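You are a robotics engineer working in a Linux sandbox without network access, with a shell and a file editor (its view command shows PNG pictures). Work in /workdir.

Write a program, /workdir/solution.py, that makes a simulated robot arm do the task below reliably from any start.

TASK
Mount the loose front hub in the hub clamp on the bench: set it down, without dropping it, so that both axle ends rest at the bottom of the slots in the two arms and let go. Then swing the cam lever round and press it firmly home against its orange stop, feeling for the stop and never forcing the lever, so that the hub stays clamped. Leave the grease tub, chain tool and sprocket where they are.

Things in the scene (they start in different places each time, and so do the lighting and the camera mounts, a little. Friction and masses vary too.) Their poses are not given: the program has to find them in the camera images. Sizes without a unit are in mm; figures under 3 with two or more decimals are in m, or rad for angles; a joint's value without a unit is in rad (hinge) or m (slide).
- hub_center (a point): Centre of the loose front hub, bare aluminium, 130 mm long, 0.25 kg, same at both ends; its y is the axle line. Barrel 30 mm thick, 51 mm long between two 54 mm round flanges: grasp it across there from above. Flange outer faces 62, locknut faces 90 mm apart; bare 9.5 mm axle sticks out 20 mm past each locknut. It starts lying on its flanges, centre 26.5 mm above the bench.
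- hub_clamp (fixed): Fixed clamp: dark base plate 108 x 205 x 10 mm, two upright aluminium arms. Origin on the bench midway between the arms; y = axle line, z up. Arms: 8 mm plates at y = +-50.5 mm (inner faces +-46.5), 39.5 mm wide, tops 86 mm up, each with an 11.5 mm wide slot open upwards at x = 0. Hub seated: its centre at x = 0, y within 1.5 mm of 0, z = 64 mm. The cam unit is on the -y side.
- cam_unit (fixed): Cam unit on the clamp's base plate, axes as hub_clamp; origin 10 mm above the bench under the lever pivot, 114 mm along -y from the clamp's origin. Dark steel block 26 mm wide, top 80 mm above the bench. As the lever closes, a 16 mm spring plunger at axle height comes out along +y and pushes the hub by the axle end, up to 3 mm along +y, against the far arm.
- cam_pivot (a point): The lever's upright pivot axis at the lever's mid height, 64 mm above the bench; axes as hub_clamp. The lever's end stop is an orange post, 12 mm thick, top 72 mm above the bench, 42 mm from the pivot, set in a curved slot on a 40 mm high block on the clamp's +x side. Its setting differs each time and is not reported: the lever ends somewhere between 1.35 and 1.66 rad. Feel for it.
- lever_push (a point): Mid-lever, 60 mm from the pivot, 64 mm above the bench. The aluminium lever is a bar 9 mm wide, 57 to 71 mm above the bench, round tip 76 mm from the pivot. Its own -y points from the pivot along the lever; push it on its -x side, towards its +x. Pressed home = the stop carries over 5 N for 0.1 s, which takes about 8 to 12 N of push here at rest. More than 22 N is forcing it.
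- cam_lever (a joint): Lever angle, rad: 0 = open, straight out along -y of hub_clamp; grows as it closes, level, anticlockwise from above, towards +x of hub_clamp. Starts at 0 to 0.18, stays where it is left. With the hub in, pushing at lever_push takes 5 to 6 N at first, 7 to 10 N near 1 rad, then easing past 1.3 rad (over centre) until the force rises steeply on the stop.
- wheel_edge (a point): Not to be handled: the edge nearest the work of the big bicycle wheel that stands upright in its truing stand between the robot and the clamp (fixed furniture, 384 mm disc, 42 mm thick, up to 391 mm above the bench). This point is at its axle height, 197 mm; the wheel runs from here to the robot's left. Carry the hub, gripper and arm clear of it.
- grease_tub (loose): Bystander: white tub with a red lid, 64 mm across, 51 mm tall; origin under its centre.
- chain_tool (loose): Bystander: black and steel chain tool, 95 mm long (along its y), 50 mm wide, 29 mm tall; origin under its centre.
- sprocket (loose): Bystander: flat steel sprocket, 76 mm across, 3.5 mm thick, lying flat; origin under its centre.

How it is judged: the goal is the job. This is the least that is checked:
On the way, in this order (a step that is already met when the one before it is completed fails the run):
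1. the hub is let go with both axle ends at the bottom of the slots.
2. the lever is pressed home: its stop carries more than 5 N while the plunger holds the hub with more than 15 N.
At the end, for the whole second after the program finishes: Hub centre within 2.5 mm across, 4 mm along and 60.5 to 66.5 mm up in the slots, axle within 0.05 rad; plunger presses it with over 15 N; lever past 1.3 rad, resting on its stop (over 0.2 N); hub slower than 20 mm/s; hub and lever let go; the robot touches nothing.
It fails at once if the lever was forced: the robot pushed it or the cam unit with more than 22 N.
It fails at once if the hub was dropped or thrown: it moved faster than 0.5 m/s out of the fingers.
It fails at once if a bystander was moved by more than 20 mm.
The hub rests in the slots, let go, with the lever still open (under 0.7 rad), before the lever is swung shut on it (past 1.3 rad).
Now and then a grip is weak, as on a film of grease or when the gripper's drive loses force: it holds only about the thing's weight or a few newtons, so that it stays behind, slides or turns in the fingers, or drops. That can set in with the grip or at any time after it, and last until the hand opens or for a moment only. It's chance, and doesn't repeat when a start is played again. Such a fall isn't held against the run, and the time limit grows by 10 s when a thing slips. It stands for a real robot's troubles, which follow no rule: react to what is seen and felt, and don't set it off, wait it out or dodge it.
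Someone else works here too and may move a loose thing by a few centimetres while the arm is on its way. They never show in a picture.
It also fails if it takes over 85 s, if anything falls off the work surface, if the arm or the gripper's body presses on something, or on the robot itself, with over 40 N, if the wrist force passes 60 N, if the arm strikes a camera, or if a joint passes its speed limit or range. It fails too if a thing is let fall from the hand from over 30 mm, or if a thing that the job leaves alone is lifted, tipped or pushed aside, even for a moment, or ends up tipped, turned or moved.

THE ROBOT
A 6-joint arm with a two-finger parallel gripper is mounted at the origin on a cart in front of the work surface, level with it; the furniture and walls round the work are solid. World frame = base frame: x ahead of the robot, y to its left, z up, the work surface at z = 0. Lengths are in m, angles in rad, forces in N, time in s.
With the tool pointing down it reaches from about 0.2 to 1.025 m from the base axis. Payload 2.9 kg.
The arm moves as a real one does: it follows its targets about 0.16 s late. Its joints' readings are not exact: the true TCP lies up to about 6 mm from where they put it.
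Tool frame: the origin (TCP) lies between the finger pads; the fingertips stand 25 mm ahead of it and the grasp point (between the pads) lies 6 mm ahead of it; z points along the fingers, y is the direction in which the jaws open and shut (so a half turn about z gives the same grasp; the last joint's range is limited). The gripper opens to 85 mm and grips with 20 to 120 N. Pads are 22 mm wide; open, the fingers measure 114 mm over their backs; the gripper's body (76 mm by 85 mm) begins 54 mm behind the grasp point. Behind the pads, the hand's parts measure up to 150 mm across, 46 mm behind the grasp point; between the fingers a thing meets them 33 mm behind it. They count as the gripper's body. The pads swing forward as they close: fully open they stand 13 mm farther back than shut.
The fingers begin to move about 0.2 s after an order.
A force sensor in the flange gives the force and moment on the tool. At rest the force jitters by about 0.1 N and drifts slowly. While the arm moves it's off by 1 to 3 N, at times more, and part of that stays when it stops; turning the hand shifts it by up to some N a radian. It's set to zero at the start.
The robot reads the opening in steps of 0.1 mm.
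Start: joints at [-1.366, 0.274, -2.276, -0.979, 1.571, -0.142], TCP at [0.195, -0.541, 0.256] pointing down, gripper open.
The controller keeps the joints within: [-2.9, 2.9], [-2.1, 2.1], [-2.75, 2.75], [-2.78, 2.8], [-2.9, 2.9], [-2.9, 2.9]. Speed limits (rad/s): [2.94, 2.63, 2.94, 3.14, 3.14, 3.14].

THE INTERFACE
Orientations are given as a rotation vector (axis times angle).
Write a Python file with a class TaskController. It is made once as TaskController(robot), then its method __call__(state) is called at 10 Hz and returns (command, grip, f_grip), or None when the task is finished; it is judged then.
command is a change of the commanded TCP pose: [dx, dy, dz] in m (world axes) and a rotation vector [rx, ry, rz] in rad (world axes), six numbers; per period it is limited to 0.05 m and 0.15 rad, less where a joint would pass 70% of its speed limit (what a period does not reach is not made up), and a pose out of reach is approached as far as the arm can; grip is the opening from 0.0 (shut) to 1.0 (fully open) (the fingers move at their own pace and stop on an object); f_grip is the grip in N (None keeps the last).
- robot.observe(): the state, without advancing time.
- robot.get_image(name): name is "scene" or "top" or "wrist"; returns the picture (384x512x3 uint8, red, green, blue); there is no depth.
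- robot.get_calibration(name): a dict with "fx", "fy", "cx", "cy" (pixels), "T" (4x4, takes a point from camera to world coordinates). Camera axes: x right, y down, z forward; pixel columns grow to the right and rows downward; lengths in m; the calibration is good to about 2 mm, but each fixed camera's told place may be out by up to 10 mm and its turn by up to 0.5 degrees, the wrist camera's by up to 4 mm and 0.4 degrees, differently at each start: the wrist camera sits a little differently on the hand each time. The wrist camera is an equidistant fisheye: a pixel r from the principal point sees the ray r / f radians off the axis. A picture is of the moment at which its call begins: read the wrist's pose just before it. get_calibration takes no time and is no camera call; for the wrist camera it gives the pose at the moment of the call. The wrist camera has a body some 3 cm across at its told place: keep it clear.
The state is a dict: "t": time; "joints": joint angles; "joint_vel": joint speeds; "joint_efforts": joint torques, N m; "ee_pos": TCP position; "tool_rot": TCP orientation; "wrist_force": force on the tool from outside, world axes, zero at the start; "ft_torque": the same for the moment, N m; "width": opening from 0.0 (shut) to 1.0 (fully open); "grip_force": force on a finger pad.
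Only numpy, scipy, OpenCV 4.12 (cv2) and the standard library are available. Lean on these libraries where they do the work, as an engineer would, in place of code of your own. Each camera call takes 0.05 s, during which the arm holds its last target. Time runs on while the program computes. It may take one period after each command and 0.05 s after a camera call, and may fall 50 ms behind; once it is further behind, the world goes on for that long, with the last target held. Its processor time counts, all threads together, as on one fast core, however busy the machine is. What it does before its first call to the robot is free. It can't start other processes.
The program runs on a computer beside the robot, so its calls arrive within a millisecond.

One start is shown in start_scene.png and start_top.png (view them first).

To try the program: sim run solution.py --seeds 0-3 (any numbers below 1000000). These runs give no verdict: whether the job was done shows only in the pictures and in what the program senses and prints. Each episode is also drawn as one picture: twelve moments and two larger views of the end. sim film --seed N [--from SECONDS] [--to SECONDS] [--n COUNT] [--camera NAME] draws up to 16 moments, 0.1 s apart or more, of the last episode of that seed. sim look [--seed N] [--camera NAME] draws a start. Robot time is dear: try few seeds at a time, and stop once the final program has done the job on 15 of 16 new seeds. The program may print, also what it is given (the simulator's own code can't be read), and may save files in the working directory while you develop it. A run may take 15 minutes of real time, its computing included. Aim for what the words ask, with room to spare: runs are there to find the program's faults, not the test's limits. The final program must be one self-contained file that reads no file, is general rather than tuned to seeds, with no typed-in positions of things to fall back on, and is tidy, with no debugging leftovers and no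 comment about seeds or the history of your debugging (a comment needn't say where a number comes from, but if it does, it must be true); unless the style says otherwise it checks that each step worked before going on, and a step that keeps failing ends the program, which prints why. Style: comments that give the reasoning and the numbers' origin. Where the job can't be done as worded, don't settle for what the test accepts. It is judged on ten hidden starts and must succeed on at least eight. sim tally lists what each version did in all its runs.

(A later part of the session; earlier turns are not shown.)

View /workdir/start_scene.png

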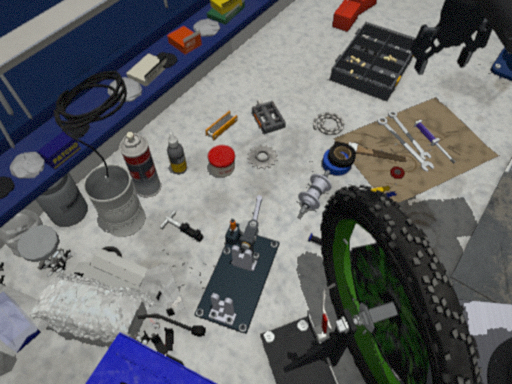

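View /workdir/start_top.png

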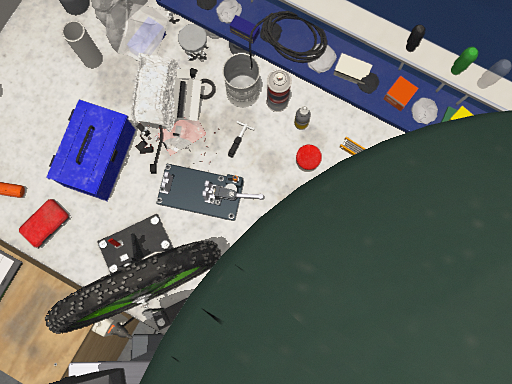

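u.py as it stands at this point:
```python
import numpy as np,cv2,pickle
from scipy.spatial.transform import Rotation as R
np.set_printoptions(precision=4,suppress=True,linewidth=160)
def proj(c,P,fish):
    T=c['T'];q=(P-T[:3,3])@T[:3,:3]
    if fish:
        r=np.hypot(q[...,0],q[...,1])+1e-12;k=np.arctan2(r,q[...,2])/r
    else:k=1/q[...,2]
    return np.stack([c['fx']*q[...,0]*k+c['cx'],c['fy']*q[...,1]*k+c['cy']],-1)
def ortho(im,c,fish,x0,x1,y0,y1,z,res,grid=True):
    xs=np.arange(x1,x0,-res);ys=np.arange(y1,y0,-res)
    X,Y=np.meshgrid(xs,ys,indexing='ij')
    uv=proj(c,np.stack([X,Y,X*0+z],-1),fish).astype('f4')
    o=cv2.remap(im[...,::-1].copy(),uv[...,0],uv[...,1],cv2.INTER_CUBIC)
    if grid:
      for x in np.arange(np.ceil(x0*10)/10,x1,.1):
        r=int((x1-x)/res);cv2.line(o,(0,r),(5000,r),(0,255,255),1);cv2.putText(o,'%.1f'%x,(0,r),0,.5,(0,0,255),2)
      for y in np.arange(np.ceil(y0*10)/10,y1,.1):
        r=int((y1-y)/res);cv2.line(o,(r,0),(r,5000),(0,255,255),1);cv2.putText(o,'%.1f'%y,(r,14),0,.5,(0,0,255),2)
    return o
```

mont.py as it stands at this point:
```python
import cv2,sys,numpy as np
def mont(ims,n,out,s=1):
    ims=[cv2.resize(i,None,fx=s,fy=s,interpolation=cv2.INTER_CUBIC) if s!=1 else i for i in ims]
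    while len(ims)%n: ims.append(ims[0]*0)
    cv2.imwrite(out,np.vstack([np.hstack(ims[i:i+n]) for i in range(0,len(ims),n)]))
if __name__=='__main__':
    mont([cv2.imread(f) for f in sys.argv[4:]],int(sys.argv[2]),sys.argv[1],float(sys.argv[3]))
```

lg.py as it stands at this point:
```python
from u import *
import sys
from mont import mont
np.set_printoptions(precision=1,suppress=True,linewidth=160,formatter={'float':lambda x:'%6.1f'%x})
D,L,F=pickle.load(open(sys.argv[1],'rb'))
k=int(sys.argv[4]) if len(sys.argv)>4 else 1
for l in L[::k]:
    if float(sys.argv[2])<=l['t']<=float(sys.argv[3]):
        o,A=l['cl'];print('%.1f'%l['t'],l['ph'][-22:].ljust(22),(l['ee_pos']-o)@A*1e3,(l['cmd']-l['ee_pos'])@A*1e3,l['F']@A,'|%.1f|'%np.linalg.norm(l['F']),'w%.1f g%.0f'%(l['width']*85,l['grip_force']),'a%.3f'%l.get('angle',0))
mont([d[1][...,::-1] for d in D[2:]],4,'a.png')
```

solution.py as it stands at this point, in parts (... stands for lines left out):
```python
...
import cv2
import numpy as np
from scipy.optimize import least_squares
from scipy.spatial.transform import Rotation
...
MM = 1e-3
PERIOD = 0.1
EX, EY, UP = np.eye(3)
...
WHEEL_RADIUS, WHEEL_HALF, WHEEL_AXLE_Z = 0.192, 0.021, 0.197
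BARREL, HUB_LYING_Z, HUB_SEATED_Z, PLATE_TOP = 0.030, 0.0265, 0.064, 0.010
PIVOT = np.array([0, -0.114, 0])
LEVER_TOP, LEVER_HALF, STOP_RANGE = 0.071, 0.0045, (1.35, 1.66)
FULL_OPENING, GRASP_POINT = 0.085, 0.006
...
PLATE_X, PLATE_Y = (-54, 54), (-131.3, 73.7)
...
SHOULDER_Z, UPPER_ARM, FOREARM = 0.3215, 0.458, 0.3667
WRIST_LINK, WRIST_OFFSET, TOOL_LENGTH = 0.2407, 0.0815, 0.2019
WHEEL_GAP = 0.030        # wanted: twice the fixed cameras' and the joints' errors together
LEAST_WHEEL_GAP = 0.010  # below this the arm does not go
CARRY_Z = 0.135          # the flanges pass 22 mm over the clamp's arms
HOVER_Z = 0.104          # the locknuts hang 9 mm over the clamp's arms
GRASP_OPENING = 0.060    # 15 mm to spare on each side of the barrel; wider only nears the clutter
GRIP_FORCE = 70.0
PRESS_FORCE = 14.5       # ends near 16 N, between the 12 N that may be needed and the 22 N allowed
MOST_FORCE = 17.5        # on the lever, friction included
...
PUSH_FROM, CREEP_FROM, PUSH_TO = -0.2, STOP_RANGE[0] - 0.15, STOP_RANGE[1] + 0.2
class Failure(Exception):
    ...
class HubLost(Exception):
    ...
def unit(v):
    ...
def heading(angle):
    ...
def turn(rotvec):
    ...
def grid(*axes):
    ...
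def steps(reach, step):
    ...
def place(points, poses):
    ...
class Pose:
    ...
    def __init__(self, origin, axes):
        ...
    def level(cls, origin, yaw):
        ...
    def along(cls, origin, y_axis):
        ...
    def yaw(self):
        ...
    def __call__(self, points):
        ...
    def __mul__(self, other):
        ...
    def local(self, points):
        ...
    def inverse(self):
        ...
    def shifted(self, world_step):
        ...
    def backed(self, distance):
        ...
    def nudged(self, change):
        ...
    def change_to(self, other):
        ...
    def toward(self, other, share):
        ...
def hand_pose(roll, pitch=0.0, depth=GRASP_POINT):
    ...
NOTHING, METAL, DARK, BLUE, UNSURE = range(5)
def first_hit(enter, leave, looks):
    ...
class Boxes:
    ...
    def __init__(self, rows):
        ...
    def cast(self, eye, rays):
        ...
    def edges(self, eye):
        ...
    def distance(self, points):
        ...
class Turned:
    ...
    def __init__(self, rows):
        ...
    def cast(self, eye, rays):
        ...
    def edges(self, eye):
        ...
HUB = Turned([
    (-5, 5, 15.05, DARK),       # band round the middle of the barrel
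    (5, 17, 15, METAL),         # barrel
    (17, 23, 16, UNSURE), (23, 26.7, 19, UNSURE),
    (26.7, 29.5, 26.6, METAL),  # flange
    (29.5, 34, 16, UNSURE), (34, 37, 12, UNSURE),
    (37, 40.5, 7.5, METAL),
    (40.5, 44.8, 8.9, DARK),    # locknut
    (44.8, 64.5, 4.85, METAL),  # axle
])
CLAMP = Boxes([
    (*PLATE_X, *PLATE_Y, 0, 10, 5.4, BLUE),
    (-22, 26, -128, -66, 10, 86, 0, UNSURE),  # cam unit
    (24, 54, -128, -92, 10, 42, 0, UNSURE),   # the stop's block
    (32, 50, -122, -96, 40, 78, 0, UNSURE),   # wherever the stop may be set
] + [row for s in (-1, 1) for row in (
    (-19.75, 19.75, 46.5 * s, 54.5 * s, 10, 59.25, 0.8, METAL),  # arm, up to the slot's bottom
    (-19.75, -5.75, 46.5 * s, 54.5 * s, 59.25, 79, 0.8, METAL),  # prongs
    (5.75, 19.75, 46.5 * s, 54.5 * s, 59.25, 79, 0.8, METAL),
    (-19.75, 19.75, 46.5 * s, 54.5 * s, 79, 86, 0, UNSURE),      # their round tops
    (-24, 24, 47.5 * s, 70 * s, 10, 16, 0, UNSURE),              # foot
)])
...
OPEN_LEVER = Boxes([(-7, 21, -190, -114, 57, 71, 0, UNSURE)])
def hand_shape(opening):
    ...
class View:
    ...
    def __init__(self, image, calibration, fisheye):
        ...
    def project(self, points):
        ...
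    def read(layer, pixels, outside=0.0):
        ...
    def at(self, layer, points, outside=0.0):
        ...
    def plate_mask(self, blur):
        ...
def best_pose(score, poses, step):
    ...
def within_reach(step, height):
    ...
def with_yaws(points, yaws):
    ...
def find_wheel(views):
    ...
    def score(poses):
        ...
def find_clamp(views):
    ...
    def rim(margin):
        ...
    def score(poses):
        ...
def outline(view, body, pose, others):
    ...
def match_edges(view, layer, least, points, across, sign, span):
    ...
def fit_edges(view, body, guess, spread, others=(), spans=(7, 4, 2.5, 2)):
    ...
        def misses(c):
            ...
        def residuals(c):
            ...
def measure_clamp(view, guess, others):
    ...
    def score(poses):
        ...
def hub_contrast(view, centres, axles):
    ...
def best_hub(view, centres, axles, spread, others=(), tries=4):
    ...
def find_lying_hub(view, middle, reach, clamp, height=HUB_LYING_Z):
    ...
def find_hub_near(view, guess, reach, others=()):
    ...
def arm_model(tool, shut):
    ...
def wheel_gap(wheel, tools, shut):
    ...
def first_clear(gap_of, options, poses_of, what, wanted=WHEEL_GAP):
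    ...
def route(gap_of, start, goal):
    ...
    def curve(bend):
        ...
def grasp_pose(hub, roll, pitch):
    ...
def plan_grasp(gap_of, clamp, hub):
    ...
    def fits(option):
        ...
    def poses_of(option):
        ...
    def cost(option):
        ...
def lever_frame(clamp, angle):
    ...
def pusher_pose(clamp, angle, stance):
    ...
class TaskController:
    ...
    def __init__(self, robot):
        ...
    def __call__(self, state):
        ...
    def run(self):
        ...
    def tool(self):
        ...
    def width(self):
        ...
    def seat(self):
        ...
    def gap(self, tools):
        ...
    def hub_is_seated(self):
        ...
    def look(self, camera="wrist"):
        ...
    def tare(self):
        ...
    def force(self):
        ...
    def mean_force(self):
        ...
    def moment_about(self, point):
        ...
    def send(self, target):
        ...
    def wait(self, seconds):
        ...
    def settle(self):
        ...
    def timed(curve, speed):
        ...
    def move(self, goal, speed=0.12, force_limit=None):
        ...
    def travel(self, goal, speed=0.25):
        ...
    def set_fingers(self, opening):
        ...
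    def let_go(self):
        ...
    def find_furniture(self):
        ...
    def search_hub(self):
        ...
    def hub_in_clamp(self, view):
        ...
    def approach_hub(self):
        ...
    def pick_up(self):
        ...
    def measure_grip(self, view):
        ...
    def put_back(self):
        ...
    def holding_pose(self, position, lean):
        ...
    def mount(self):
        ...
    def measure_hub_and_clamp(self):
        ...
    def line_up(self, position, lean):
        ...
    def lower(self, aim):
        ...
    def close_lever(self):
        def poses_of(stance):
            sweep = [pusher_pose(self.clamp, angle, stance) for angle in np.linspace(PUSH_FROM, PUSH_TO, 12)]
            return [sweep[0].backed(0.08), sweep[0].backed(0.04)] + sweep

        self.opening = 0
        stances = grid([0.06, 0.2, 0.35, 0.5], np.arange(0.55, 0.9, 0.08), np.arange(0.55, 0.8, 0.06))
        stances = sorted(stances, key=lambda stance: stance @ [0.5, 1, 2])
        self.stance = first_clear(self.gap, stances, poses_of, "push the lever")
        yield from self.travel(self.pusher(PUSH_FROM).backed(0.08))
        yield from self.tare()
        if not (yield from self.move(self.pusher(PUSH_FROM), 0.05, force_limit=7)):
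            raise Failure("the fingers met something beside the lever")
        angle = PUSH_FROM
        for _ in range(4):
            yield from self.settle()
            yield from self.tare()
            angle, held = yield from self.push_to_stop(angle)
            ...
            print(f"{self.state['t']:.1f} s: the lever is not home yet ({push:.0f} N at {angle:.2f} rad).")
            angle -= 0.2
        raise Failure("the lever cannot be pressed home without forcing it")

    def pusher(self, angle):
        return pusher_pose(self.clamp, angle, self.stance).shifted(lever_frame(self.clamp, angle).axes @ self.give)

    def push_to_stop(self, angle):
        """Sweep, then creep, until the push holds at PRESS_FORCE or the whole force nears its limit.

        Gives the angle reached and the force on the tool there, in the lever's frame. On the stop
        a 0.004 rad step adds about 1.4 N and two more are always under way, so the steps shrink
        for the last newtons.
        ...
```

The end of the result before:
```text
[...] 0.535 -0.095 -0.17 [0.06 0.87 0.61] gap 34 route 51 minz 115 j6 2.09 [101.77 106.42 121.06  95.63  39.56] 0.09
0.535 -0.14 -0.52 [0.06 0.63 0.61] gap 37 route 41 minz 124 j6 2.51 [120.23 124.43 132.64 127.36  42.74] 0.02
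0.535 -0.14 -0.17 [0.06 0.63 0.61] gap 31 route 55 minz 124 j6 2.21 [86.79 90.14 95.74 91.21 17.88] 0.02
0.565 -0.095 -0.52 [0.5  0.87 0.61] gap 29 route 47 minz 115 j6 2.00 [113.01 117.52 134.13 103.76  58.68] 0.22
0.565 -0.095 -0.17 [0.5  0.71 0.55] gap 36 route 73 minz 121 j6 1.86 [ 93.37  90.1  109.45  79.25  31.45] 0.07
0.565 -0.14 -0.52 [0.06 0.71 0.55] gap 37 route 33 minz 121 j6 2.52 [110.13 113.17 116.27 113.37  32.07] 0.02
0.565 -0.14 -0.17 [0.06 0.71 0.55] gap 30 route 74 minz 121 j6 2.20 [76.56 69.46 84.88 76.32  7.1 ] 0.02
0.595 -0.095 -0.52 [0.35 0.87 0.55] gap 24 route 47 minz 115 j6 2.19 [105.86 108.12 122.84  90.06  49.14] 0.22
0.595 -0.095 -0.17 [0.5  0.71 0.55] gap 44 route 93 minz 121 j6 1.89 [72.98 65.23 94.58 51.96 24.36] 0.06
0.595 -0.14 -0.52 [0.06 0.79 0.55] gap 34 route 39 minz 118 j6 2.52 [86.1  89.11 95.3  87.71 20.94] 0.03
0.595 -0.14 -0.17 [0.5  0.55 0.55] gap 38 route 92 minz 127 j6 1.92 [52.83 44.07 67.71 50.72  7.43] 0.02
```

```bash
cd /workdir; cat > lv.py <<'E'
from u import *
import sys
from solution import *
from mont import mont
ims=[]
for fn in sys.argv[1:]:
    D,L,F=pickle.load(open(fn,'rb'))
    im=np.full((330,900,3),255,'u1');LL=[l for l in L if 'push_to_stop' in l['ph']]
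    if not LL: continue
    for f in range(-10,23,2):cv2.line(im,(0,230-f*10),(900,230-f*10),(0,0,0) if f in(0,22) else (225,)*3,1)
    for a in np.arange(0,1.9,.2):cv2.putText(im,'%.1f'%a,(int((a+.2)*430),325),0,.4,(0,0,0))
    A=np.array([l['angle'] for l in LL]);Fs=np.array([l['F']@lever_frame(Pose(*l['cl']),l['angle']).axes*[1,-1,1] for l in LL]);Fs=np.c_[Fs,np.linalg.norm(Fs,axis=1)]
    for k,c in enumerate([(0,160,0),(0,0,255),(255,0,0),(0,0,0)]):cv2.polylines(im,[np.c_[(A+.2)*430,230-Fs[:,k]*10].astype('i4')],0,c)
    cv2.putText(im,fn+' red push, green radial, blue up, black total',(5,25),0,.5,(0,0,0));ims.append(im)
    print(fn,'held',Fs[-1].round(1),'a %.2f'%A[-1],'max before',Fs[A<A[-1]-.04].max(0).round(1),'left',[l['F'].round(1) for l in L if l['ph']=='close_lever/mean_force'][-1:], 'seatF %.1f'%max([l['F'][2] for l in L if 'lower' in l['ph'] or 'let_go/set' in l['ph']]))
mont(ims,2,'b.png')
E
cat > go.sh <<'E'
cat solution.py devtail.py > dev.py; sim run dev.py --seeds $1 > out.txt; cat out.txt >> all.txt
grep -v ' im[0-9]* \|printed:\|drawn\|mingap' out.txt; grep -o '^    [0-9.]*  mingap [0-9-]*' out.txt | tr '\n' ' '; echo; python3 lv.py $(grep -o '/workdir/d/f_.*pkl' out.txt)
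E
sh go.sh 3-6
```

View /workdir/b.png

```text
seed 3: ran (52.8 s, 0.9 s of it while the program computed)
  peaks (forces smoothed over 0.04 s; joint_speed as a share of its limit): {'wrist_N': 20.7, 'joint_speed': 0.54}; upsets: ['hub was moved 25 mm at 1.0 s']
    /workdir/d/f_298065.pkl
    Done at 51.4 s: hub mounted, lever pressed home.
seed 4: ran (52.43 s, 0.72 s of it while the program computed)
  peaks (forces smoothed over 0.04 s; joint_speed as a share of its limit): {'wrist_N': 14.86, 'joint_speed': 0.44}
    /workdir/d/f_296512.pkl
    Done at 51.0 s: hub mounted, lever pressed home.
seed 5: ran (48.67 s, 0.87 s of it while the program computed)
  peaks (forces smoothed over 0.04 s; joint_speed as a share of its limit): {'wrist_N': 16.15, 'joint_speed': 0.51}
    /workdir/d/f_272188.pkl
    Done at 47.2 s: hub mounted, lever pressed home.
seed 6: ran (54.43 s, 0.63 s of it while the program computed)
  peaks (forces smoothed over 0.04 s; joint_speed as a share of its limit): {'wrist_N': 18.42, 'joint_speed': 0.53}
    /workdir/d/f_278199.pkl
    Done at 53.0 s: hub mounted, lever pressed home.
4 run
    51.4  mingap 28     51.0  mingap 26     47.2  mingap 28     53.0  mingap 27 
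/workdir/d/f_298065.pkl held [ 1.  15.8 -0.7 15.9] a 1.70 max before [ 4.2 11.1  3.9 11.2] left [array([1.4, 0.2, 0.4])] seatF 14.9
/workdir/d/f_296512.pkl held [ 3.6 15.5 -0.4 16. ] a 1.68 max before [ 8.9 11.6  5.6 14.4] left [array([ 0.8, -0.3, -0.7])] seatF 12.9
/workdir/d/f_272188.pkl held [-0.6 15.4 -0.2 15.4] a 1.47 max before [10.6 11.3  7.1 16.7] left [array([ 0.8, -0.3, -0.3])] seatF 11.5
/workdir/d/f_278199.pkl held [-5.9 15.   1.5 16.2] a 1.68 max before [ 4.3 12.7  4.1 12.9] left [array([ 0.7,  0.3, -0.3])] seatF 11.8
```

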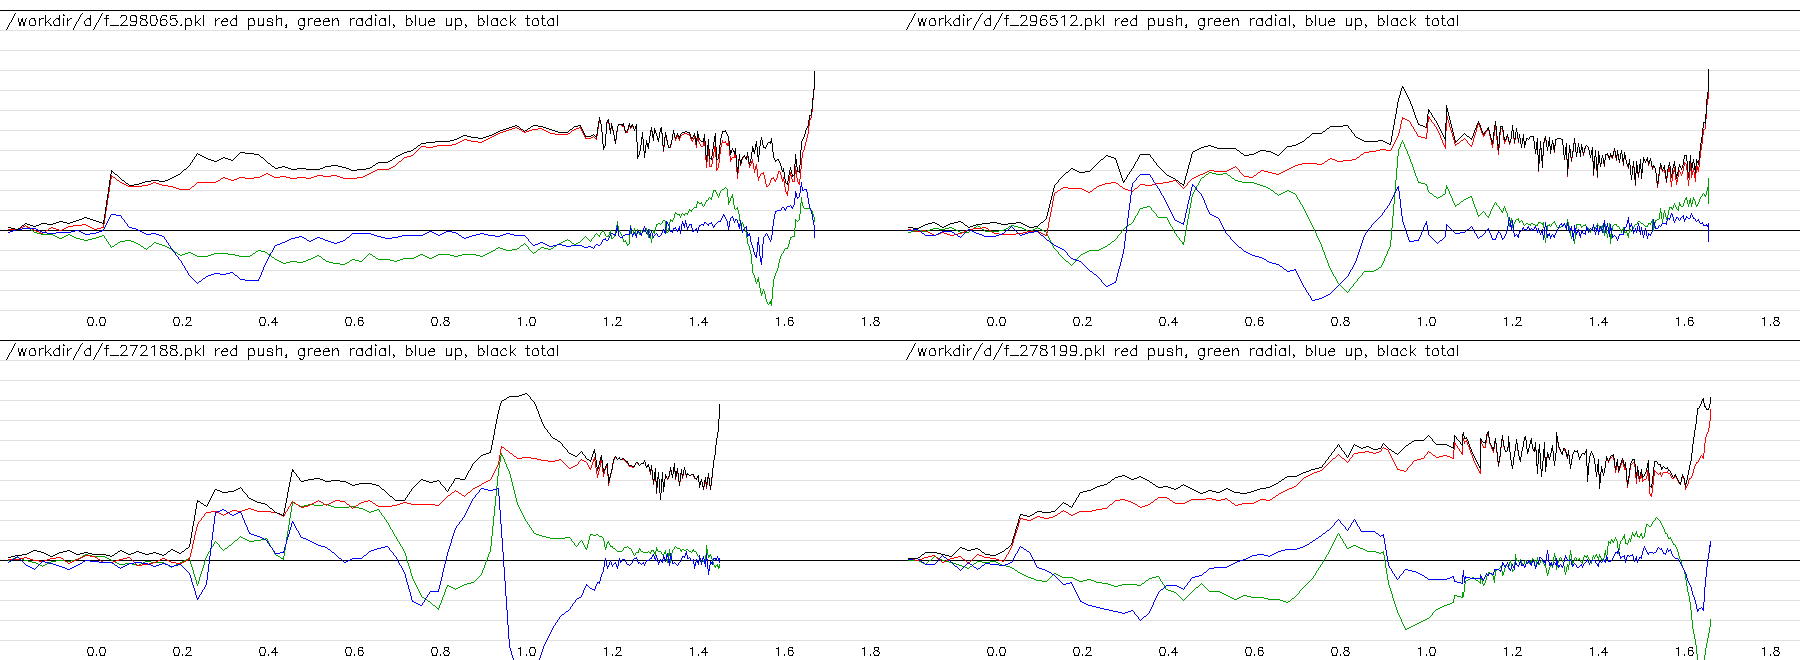

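```bash
cd /workdir; python3 - <<'E'
from u import *
for f in ('298065','278199'):
    D,L,F=pickle.load(open('d/f_%s.pkl'%f,'rb'));m={}
    for a,l in zip(L,L[1:]):
        k=l['ph'];d=np.linalg.norm(l['wrist_force']-a['wrist_force']);m[k]=np.maximum(m.get(k,0),[np.linalg.norm(l['F']),d])
    print({k:v.round(1).tolist() for k,v in m.items() if v[1]>3})
E
python3 lg.py d/f_298065.pkl 6.6 8.2; python3 lg.py d/f_298065.pkl 18.3 19.8
```

```text
{'pick_up/move': [5.6, 5.5], 'pick_up/set_fingers': [5.5, 5.0], 'mount/lower': [12.1, 9.0], 'let_go/set_fingers': [15.2, 12.3], 'close_lever/move': [20.6, 15.1], 'close_lever/push_to_stop': [15.8, 5.6]}
{'pick_up/move': [5.4, 6.0], 'pick_up/set_fingers': [5.2, 5.4], 'mount/lower': [8.0, 5.9], 'let_go/set_fingers': [12.2, 9.3], 'close_lever/move': [18.1, 10.6], 'close_lever/push_to_stop': [16.2, 4.4]}
6.7 pick_up/set_fingers    [ -94.7 -231.4   36.0] [  -0.2    0.3   -0.6] [   0.2   -0.1    0.6] |0.7| w60.0 g0 a0.000
6.8 pick_up/set_fingers    [ -94.7 -231.5   36.0] [  -0.2    0.3   -0.6] [   0.4   -0.0    0.8] |0.9| w60.0 g0 a0.000
6.9 pick_up/set_fingers    [ -94.7 -231.5   36.0] [  -0.2    0.3   -0.6] [   0.6   -0.3    0.7] |0.9| w46.9 g0 a0.000
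7.0 pick_up/set_fingers    [ -94.7 -231.5   36.0] [  -0.2    0.3   -0.6] [   0.5   -0.3    0.6] |0.9| w31.9 g0 a0.000
7.1 pick_up/set_fingers    [ -94.5 -231.6   36.3] [  -0.4    0.4   -0.9] [  -0.0    0.5    5.5] |5.5| w27.8 g69 a0.000
7.2 pick_up/move           [ -94.5 -231.6   36.3] [  -0.4    0.4    0.6] [  -0.4    0.5    5.4] |5.4| w27.8 g69 a0.000
7.3 pick_up/move           [ -94.5 -231.6   36.3] [  -0.4    0.4    4.3] [  -0.4    0.3    5.3] |5.3| w27.8 g69 a0.000
7.4 pick_up/move           [ -94.5 -231.6   36.3] [  -0.4    0.4    9.1] [  -0.2    0.6    5.6] |5.6| w27.8 g69 a0.000
7.5 pick_up/move           [ -94.7 -231.5   36.4] [  -0.2    0.3   13.8] [   1.3   -1.3    0.6] |1.9| w27.8 g69 a0.000
7.6 pick_up/move           [ -94.2 -231.8   39.2] [  -0.7    0.6   14.7] [   0.7   -0.7   -3.2] |3.4| w27.7 g69 a0.000
7.7 pick_up/move           [ -93.0 -232.5   46.2] [  -1.9    1.3    9.1] [   0.5   -0.8   -3.0] |3.1| w27.7 g69 a0.000
7.8 pick_up/settle         [ -93.3 -232.3   52.5] [  -1.6    1.2    2.8] [   0.1   -0.7   -2.7] |2.7| w27.7 g69 a0.000
7.9 pick_up/settle         [ -93.7 -232.1   56.0] [  -1.2    0.9   -0.6] [   0.3   -0.6   -2.5] |2.6| w27.7 g69 a0.000
8.0 pick_up/settle         [ -93.9 -231.9   56.5] [  -1.0    0.8   -1.2] [   0.4   -0.5   -2.8] |2.8| w27.7 g69 a0.000
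8.1 pick_up/move           [ -94.2 -231.8   56.3] [  -0.7    0.6    2.9] [   0.6   -0.7   -2.6] |2.8| w27.7 g69 a0.000
18.3 mount/lower            [   6.3   -0.5   73.1] [  -0.1    0.4   -1.2] [   0.8   -0.0    0.5] |1.0| w27.7 g69 a0.000
18.4 mount/lower            [   6.4   -0.5   72.8] [  -0.1    0.4   -1.2] [   0.5   -0.1    0.5] |0.7| w27.7 g69 a0.000
18.5 mount/lower            [   6.4   -0.5   72.5] [  -0.1    0.4   -1.2] [   0.7   -0.4    0.4] |0.9| w27.7 g69 a0.000
18.6 mount/lower            [   6.4   -0.5   72.2] [  -0.1    0.4   -1.2] [   0.7   -0.2    0.3] |0.8| w27.7 g69 a0.000
18.7 mount/lower            [   6.4   -0.5   71.9] [  -0.1    0.4   -1.2] [   0.5   -0.0    0.3] |0.6| w27.7 g69 a0.000
18.8 mount/lower            [   6.5   -0.5   71.6] [  -0.1    0.4   -1.2] [   0.1    0.1    1.5] |1.5| w27.7 g69 a0.000
18.9 mount/lower            [   6.5   -0.6   71.4] [  -0.2    0.4   -1.3] [   0.1   -0.0    3.3] |3.3| w27.7 g69 a0.000
19.0 mount/lower            [   6.6   -0.6   71.2] [   0.0    0.0    0.0] [  -2.3   -0.1   11.9] |12.1| w27.7 g70 a0.000
19.1 let_go/set_fingers     [   6.7   -0.6   71.2] [  -0.1    0.0    0.0] [  -3.0   -0.0   14.5] |14.8| w27.7 g70 a0.000
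19.2 let_go/set_fingers     [   6.7   -0.6   71.2] [  -0.1    0.0    0.0] [  -2.9    0.2   14.9] |15.2| w27.7 g70 a0.000
19.3 let_go/set_fingers     [   6.7   -0.6   71.2] [  -0.1    0.0    0.0] [  -2.8    0.0   14.9] |15.1| w27.7 g70 a0.000
19.4 let_go/set_fingers     [   6.7   -0.6   71.1] [  -0.1    0.0    0.1] [   0.5   -0.1    3.0] |3.1| w40.9 g0 a0.000
19.5 let_go/set_fingers     [   6.7   -0.6   71.1] [  -0.1    0.0    0.1] [   0.4   -0.2    2.6] |2.7| w55.6 g0 a0.000
19.6 let_go/set_fingers     [   6.7   -0.6   71.1] [  -0.1    0.0    0.1] [   0.2   -0.3    2.8] |2.8| w60.0 g0 a0.000
19.7 let_go/move            [   6.7   -0.6   71.1] [   1.7    0.0    2.2] [   0.5   -0.2    2.6] |2.6| w60.0 g0 a0.000
```

```bash
cd /workdir; python3 lg.py d/f_298065.pkl 46.6 49.4;echo; python3 lg.py d/f_278199.pkl 48.4 50.6; echo;python3 lg.py d/f_296512.pkl 46.6 48.6
```

```text
46.7 ose_lever/push_to_stop [  67.0 -127.6   86.7] [  -5.7    2.9   -7.8] [   2.9   -7.9    4.1] |9.4| w-0.0 g4 a1.671
46.8 ose_lever/push_to_stop [  67.0 -127.5   86.7] [  -5.6    3.0   -7.8] [   3.0   -8.8    4.0] |10.1| w-0.0 g5 a1.675
46.9 ose_lever/push_to_stop [  67.1 -127.4   86.8] [  -5.6    3.2   -7.7] [   3.2   -9.5    3.0] |10.5| w-0.0 g5 a1.679
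47.0 ose_lever/push_to_stop [  67.1 -127.3   86.8] [  -5.5    3.3   -7.7] [   3.3  -10.7    2.4] |11.4| w-0.0 g5 a1.683
47.1 ose_lever/push_to_stop [  67.1 -127.2   86.8] [  -5.5    3.5   -7.7] [   3.1  -11.0    1.9] |11.6| w-0.0 g6 a1.687
47.2 ose_lever/push_to_stop [  67.2 -127.1   86.9] [  -5.5    3.5   -7.7] [   3.3  -12.0    1.3] |12.5| w-0.0 g6 a1.689
47.3 ose_lever/push_to_stop [  67.2 -127.0   86.9] [  -5.5    3.5   -7.7] [   3.1  -13.3    0.8] |13.7| w-0.0 g6 a1.691
47.4 ose_lever/push_to_stop [  67.3 -126.9   86.9] [  -5.5    3.6   -7.7] [   3.0  -14.1    0.2] |14.4| w-0.0 g7 a1.693
47.5 ose_lever/push_to_stop [  67.3 -126.9   86.9] [  -5.5    3.7   -7.8] [   2.7  -14.2   -0.1] |14.5| w-0.0 g7 a1.695
47.6 ose_lever/push_to_stop [  67.3 -126.8   86.9] [  -5.5    3.6   -7.8] [   2.8  -14.8   -0.6] |15.1| w-0.0 g7 a1.695
47.7 ose_lever/push_to_stop [  67.3 -126.8   87.0] [  -5.5    3.5   -7.8] [   2.8  -15.5   -0.8] |15.8| w-0.0 g7 a1.695
47.8 ush_to_stop/mean_force [  67.4 -126.7   87.0] [  -5.5    3.5   -7.8] [   2.9  -15.4   -0.6] |15.7| w-0.0 g7 a1.695
47.9 ush_to_stop/mean_force [  67.4 -126.7   87.0] [  -5.5    3.5   -7.8] [   2.8  -15.4   -0.7] |15.7| w-0.0 g7 a1.695
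48.0 ush_to_stop/mean_force [  67.4 -126.8   87.0] [  -5.5    3.5   -7.8] [   3.0  -15.6   -0.7] |15.9| w-0.0 g7 a1.695
48.1 close_lever/move       [  67.4 -126.7   87.0] [  -5.7    2.9   -7.8] [   2.9  -15.5   -0.6] |15.7| w-0.0 g7 a1.695
48.2 close_lever/move       [  67.4 -126.8   87.0] [  -6.1    1.1   -7.8] [   2.9  -15.6   -0.8] |15.9| w-0.0 g7 a1.695
48.3 close_lever/move       [  67.4 -126.8   87.0] [  -6.7   -1.2   -7.8] [   2.7  -15.5   -0.6] |15.7| w-0.0 g7 a1.695
48.4 close_lever/move       [  67.3 -126.7   86.9] [  -7.3   -3.9   -7.7] [   2.2  -15.4    1.6] |15.7| w-0.0 g8 a1.695
48.5 close_lever/move       [  66.2 -127.1   86.1] [  -6.8   -5.8   -6.9] [  12.0  -11.4   12.3] |20.6| w-0.0 g7 a1.695
48.6 close_lever/move       [  64.0 -128.1   84.9] [  -5.1   -6.5   -5.8] [   3.8   -3.8    4.1] |6.8| w-0.0 g2 a1.695
48.7 close_lever/move       [  62.1 -129.2   84.0] [  -3.4   -6.1   -4.8] [   0.8    0.5    0.2] |0.9| w-0.0 g0 a1.695
48.8 close_lever/settle     [  61.1 -131.7   83.5] [  -2.3   -3.6   -4.4] [   0.6    0.4    0.1] |0.8| w-0.0 g0 a1.695
48.9 close_lever/settle     [  60.5 -134.2   82.8] [  -1.8   -1.2   -3.7] [   0.9    0.9    0.1] |1.2| w-0.0 g0 a1.695
49.0 close_lever/settle     [  59.7 -135.3   81.3] [  -1.0   -0.1   -2.1] [   0.7    0.6    0.4] |1.0| w-0.0 g0 a1.695
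49.1 close_lever/mean_force [  59.2 -135.4   80.2] [  -0.4    0.1   -1.0] [   1.2    0.8    0.2] |1.4| w-0.0 g0 a1.695
49.2 close_lever/mean_force [  59.0 -135.4   79.8] [  -0.2    0.1   -0.6] [   1.3    0.8    0.2] |1.6| w-0.0 g0 a1.695
49.3 close_lever/mean_force [  59.0 -135.5   79.7] [  -0.2    0.1   -0.6] [   1.2    0.6    0.4] |1.4| w-0.0 g0 a1.695
49.4 close_lever/move       [  58.9 -135.5   79.7] [  -0.2    0.2    2.0] [   1.1    0.6    0.4] |1.3| w-0.0 g0 a1.695

48.4 ose_lever/push_to_stop [  66.0 -128.0   86.6] [  -5.8    3.5   -9.2] [  -7.2  -13.2   -1.4] |15.1| w-0.0 g7 a1.676
48.5 ose_lever/push_to_stop [  66.0 -128.0   86.6] [  -5.9    3.5   -9.2] [  -6.6  -13.5   -0.1] |15.1| w-0.0 g7 a1.678
48.6 ose_lever/push_to_stop [  66.0 -127.9   86.5] [  -6.0    3.6   -9.1] [  -6.2  -13.7    0.3] |15.0| w-0.0 g7 a1.680
48.7 ose_lever/push_to_stop [  65.9 -127.9   86.5] [  -6.0    3.7   -9.0] [  -5.4  -14.2    1.1] |15.3| w-0.0 g7 a1.682
48.8 ose_lever/push_to_stop [  65.9 -127.9   86.5] [  -6.0    3.7   -9.0] [  -4.9  -14.9    1.9] |15.8| w-0.0 g8 a1.684
48.9 ose_lever/push_to_stop [  66.0 -127.8   86.5] [  -6.0    3.7   -9.0] [  -4.5  -15.1    1.5] |15.9| w-0.0 g8 a1.684
49.0 ose_lever/push_to_stop [  66.0 -127.8   86.5] [  -6.0    3.6   -9.0] [  -4.4  -15.3    1.4] |16.0| w-0.0 g8 a1.684
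49.1 ush_to_stop/mean_force [  66.0 -127.8   86.5] [  -6.0    3.6   -9.0] [  -4.5  -15.5    1.5] |16.2| w-0.0 g8 a1.684
49.2 ush_to_stop/mean_force [  66.0 -127.7   86.5] [  -6.0    3.6   -9.0] [  -4.2  -15.3    1.4] |16.0| w-0.0 g8 a1.684
49.3 ush_to_stop/mean_force [  66.0 -127.8   86.5] [  -6.0    3.6   -9.0] [  -4.2  -15.6    1.5] |16.2| w-0.0 g8 a1.684
49.4 close_lever/move       [  66.0 -127.8   86.5] [  -6.2    3.0   -9.0] [  -4.3  -15.7    1.4] |16.3| w-0.0 g8 a1.684
49.5 close_lever/move       [  66.0 -127.8   86.5] [  -6.6    1.3   -9.0] [  -4.3  -15.5    1.3] |16.1| w-0.0 g8 a1.684
49.6 close_lever/move       [  66.0 -127.8   86.5] [  -7.3   -1.0   -9.0] [  -4.4  -15.5    1.4] |16.2| w-0.0 g8 a1.684
49.7 close_lever/move       [  66.0 -127.7   86.4] [  -7.9   -3.5   -8.9] [  -5.9  -16.8    2.9] |18.1| w-0.0 g9 a1.684
49.8 close_lever/move       [  65.3 -128.2   85.8] [  -7.9   -5.3   -8.4] [  -1.1  -12.7   10.9] |16.8| w-0.0 g7 a1.684
49.9 close_lever/move       [  64.0 -129.3   84.9] [  -7.0   -5.9   -7.4] [   4.4   -5.8    5.3] |9.0| w-0.0 g3 a1.684
50.0 close_lever/move       [  62.1 -130.4   83.7] [  -5.3   -5.5   -6.3] [   0.5    0.3   -0.7] |1.0| w-0.0 g0 a1.684
50.1 close_lever/settle     [  61.0 -132.4   83.1] [  -4.2   -3.4   -5.6] [   0.5    0.8   -0.7] |1.2| w-0.0 g0 a1.684
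50.2 close_lever/settle     [  60.4 -134.8   82.7] [  -3.6   -1.0   -5.3] [   0.4    0.2   -0.7] |0.8| w-0.0 g0 a1.684
50.3 close_lever/settle     [  59.8 -136.0   81.8] [  -3.1    0.1   -4.3] [   0.7    0.4   -0.4] |0.9| w-0.0 g0 a1.684
50.4 close_lever/settle     [  59.2 -136.2   80.3] [  -2.4    0.4   -2.8] [   0.4    0.7   -0.5] |1.0| w-0.0 g0 a1.684
50.5 close_lever/settle     [  58.8 -136.2   79.3] [  -2.0    0.4   -1.9] [   0.7    0.9   -0.4] |1.2| w-0.0 g0 a1.684

46.7 ose_lever/push_to_stop [  67.2 -125.8   80.0] [   0.7    2.0   -0.8] [   4.8  -11.5    0.5] |12.5| w-0.0 g6 a1.675
46.8 ose_lever/push_to_stop [  67.2 -125.7   80.0] [   0.7    2.0   -0.8] [   5.6  -12.5    0.3] |13.7| w-0.0 g6 a1.677
46.9 ose_lever/push_to_stop [  67.2 -125.6   80.0] [   0.7    2.1   -0.8] [   5.7  -12.6    0.6] |13.8| w-0.0 g7 a1.679
47.0 ose_lever/push_to_stop [  67.2 -125.6   80.0] [   0.6    2.1   -0.8] [   6.7  -14.1    0.2] |15.6| w-0.0 g7 a1.679
47.1 ose_lever/push_to_stop [  67.3 -125.6   80.1] [   0.5    2.0   -0.8] [   4.3  -14.4   -1.2] |15.0| w-0.0 g7 a1.679
47.2 ush_to_stop/mean_force [  67.3 -125.6   80.0] [   0.6    2.0   -0.8] [   5.1  -14.9   -0.2] |15.8| w-0.0 g7 a1.679
47.3 ush_to_stop/mean_force [  67.3 -125.6   80.0] [   0.6    2.0   -0.8] [   5.2  -15.2   -0.2] |16.0| w-0.0 g7 a1.679
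47.4 ush_to_stop/mean_force [  67.3 -125.6   80.0] [   0.6    2.0   -0.8] [   5.3  -15.1   -0.4] |16.0| w-0.0 g7 a1.679
47.5 close_lever/move       [  67.3 -125.6   80.0] [   0.4    1.3   -0.8] [   5.2  -14.9   -0.6] |15.8| w-0.0 g7 a1.679
47.6 close_lever/move       [  67.3 -125.6   80.0] [  -0.1   -0.6   -0.8] [   5.2  -14.9   -0.2] |15.8| w-0.0 g7 a1.679
47.7 close_lever/move       [  67.3 -125.6   80.0] [  -0.7   -3.2   -0.8] [   5.2  -14.9   -0.0] |15.8| w-0.0 g7 a1.679
47.8 close_lever/move       [  67.3 -125.5   80.0] [  -1.4   -6.1   -0.7] [   2.7  -14.3    1.5] |14.6| w-0.0 g7 a1.679
47.9 close_lever/move       [  67.4 -125.7   79.6] [  -2.1   -8.5   -0.4] [  -3.6   -4.4    2.9] |6.4| w-0.0 g3 a1.679
48.0 close_lever/move       [  67.2 -126.9   79.2] [  -2.4   -9.2    0.1] [   1.0   -0.2   -0.2] |1.1| w-0.0 g0 a1.679
48.1 close_lever/move       [  67.0 -130.3   78.8] [  -2.4   -6.6    0.5] [   0.8   -0.1   -0.4] |0.9| w-0.0 g0 a1.679
48.2 close_lever/settle     [  67.1 -134.0   78.6] [  -2.4   -2.8    0.7] [   0.2    0.1   -0.4] |0.5| w-0.0 g0 a1.679
48.3 close_lever/settle     [  66.9 -136.5   78.3] [  -2.3   -0.3    0.9] [   0.7   -0.1   -0.6] |0.9| w-0.0 g0 a1.679
48.4 close_lever/settle     [  65.4 -137.2   77.4] [  -0.8    0.3    1.8] [   1.3   -0.1   -0.2] |1.3| w-0.0 g0 a1.679
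48.5 close_lever/settle     [  64.4 -137.0   77.3] [   0.2    0.2    2.0] [   1.8    0.3   -0.7] |2.0| w-0.0 g0 a1.679
48.6 close_lever/settle     [  64.7 -136.9   78.5] [  -0.0    0.1    0.8] [   1.2   -0.0   -0.1] |1.2| w-0.0 g0 a1.679
```

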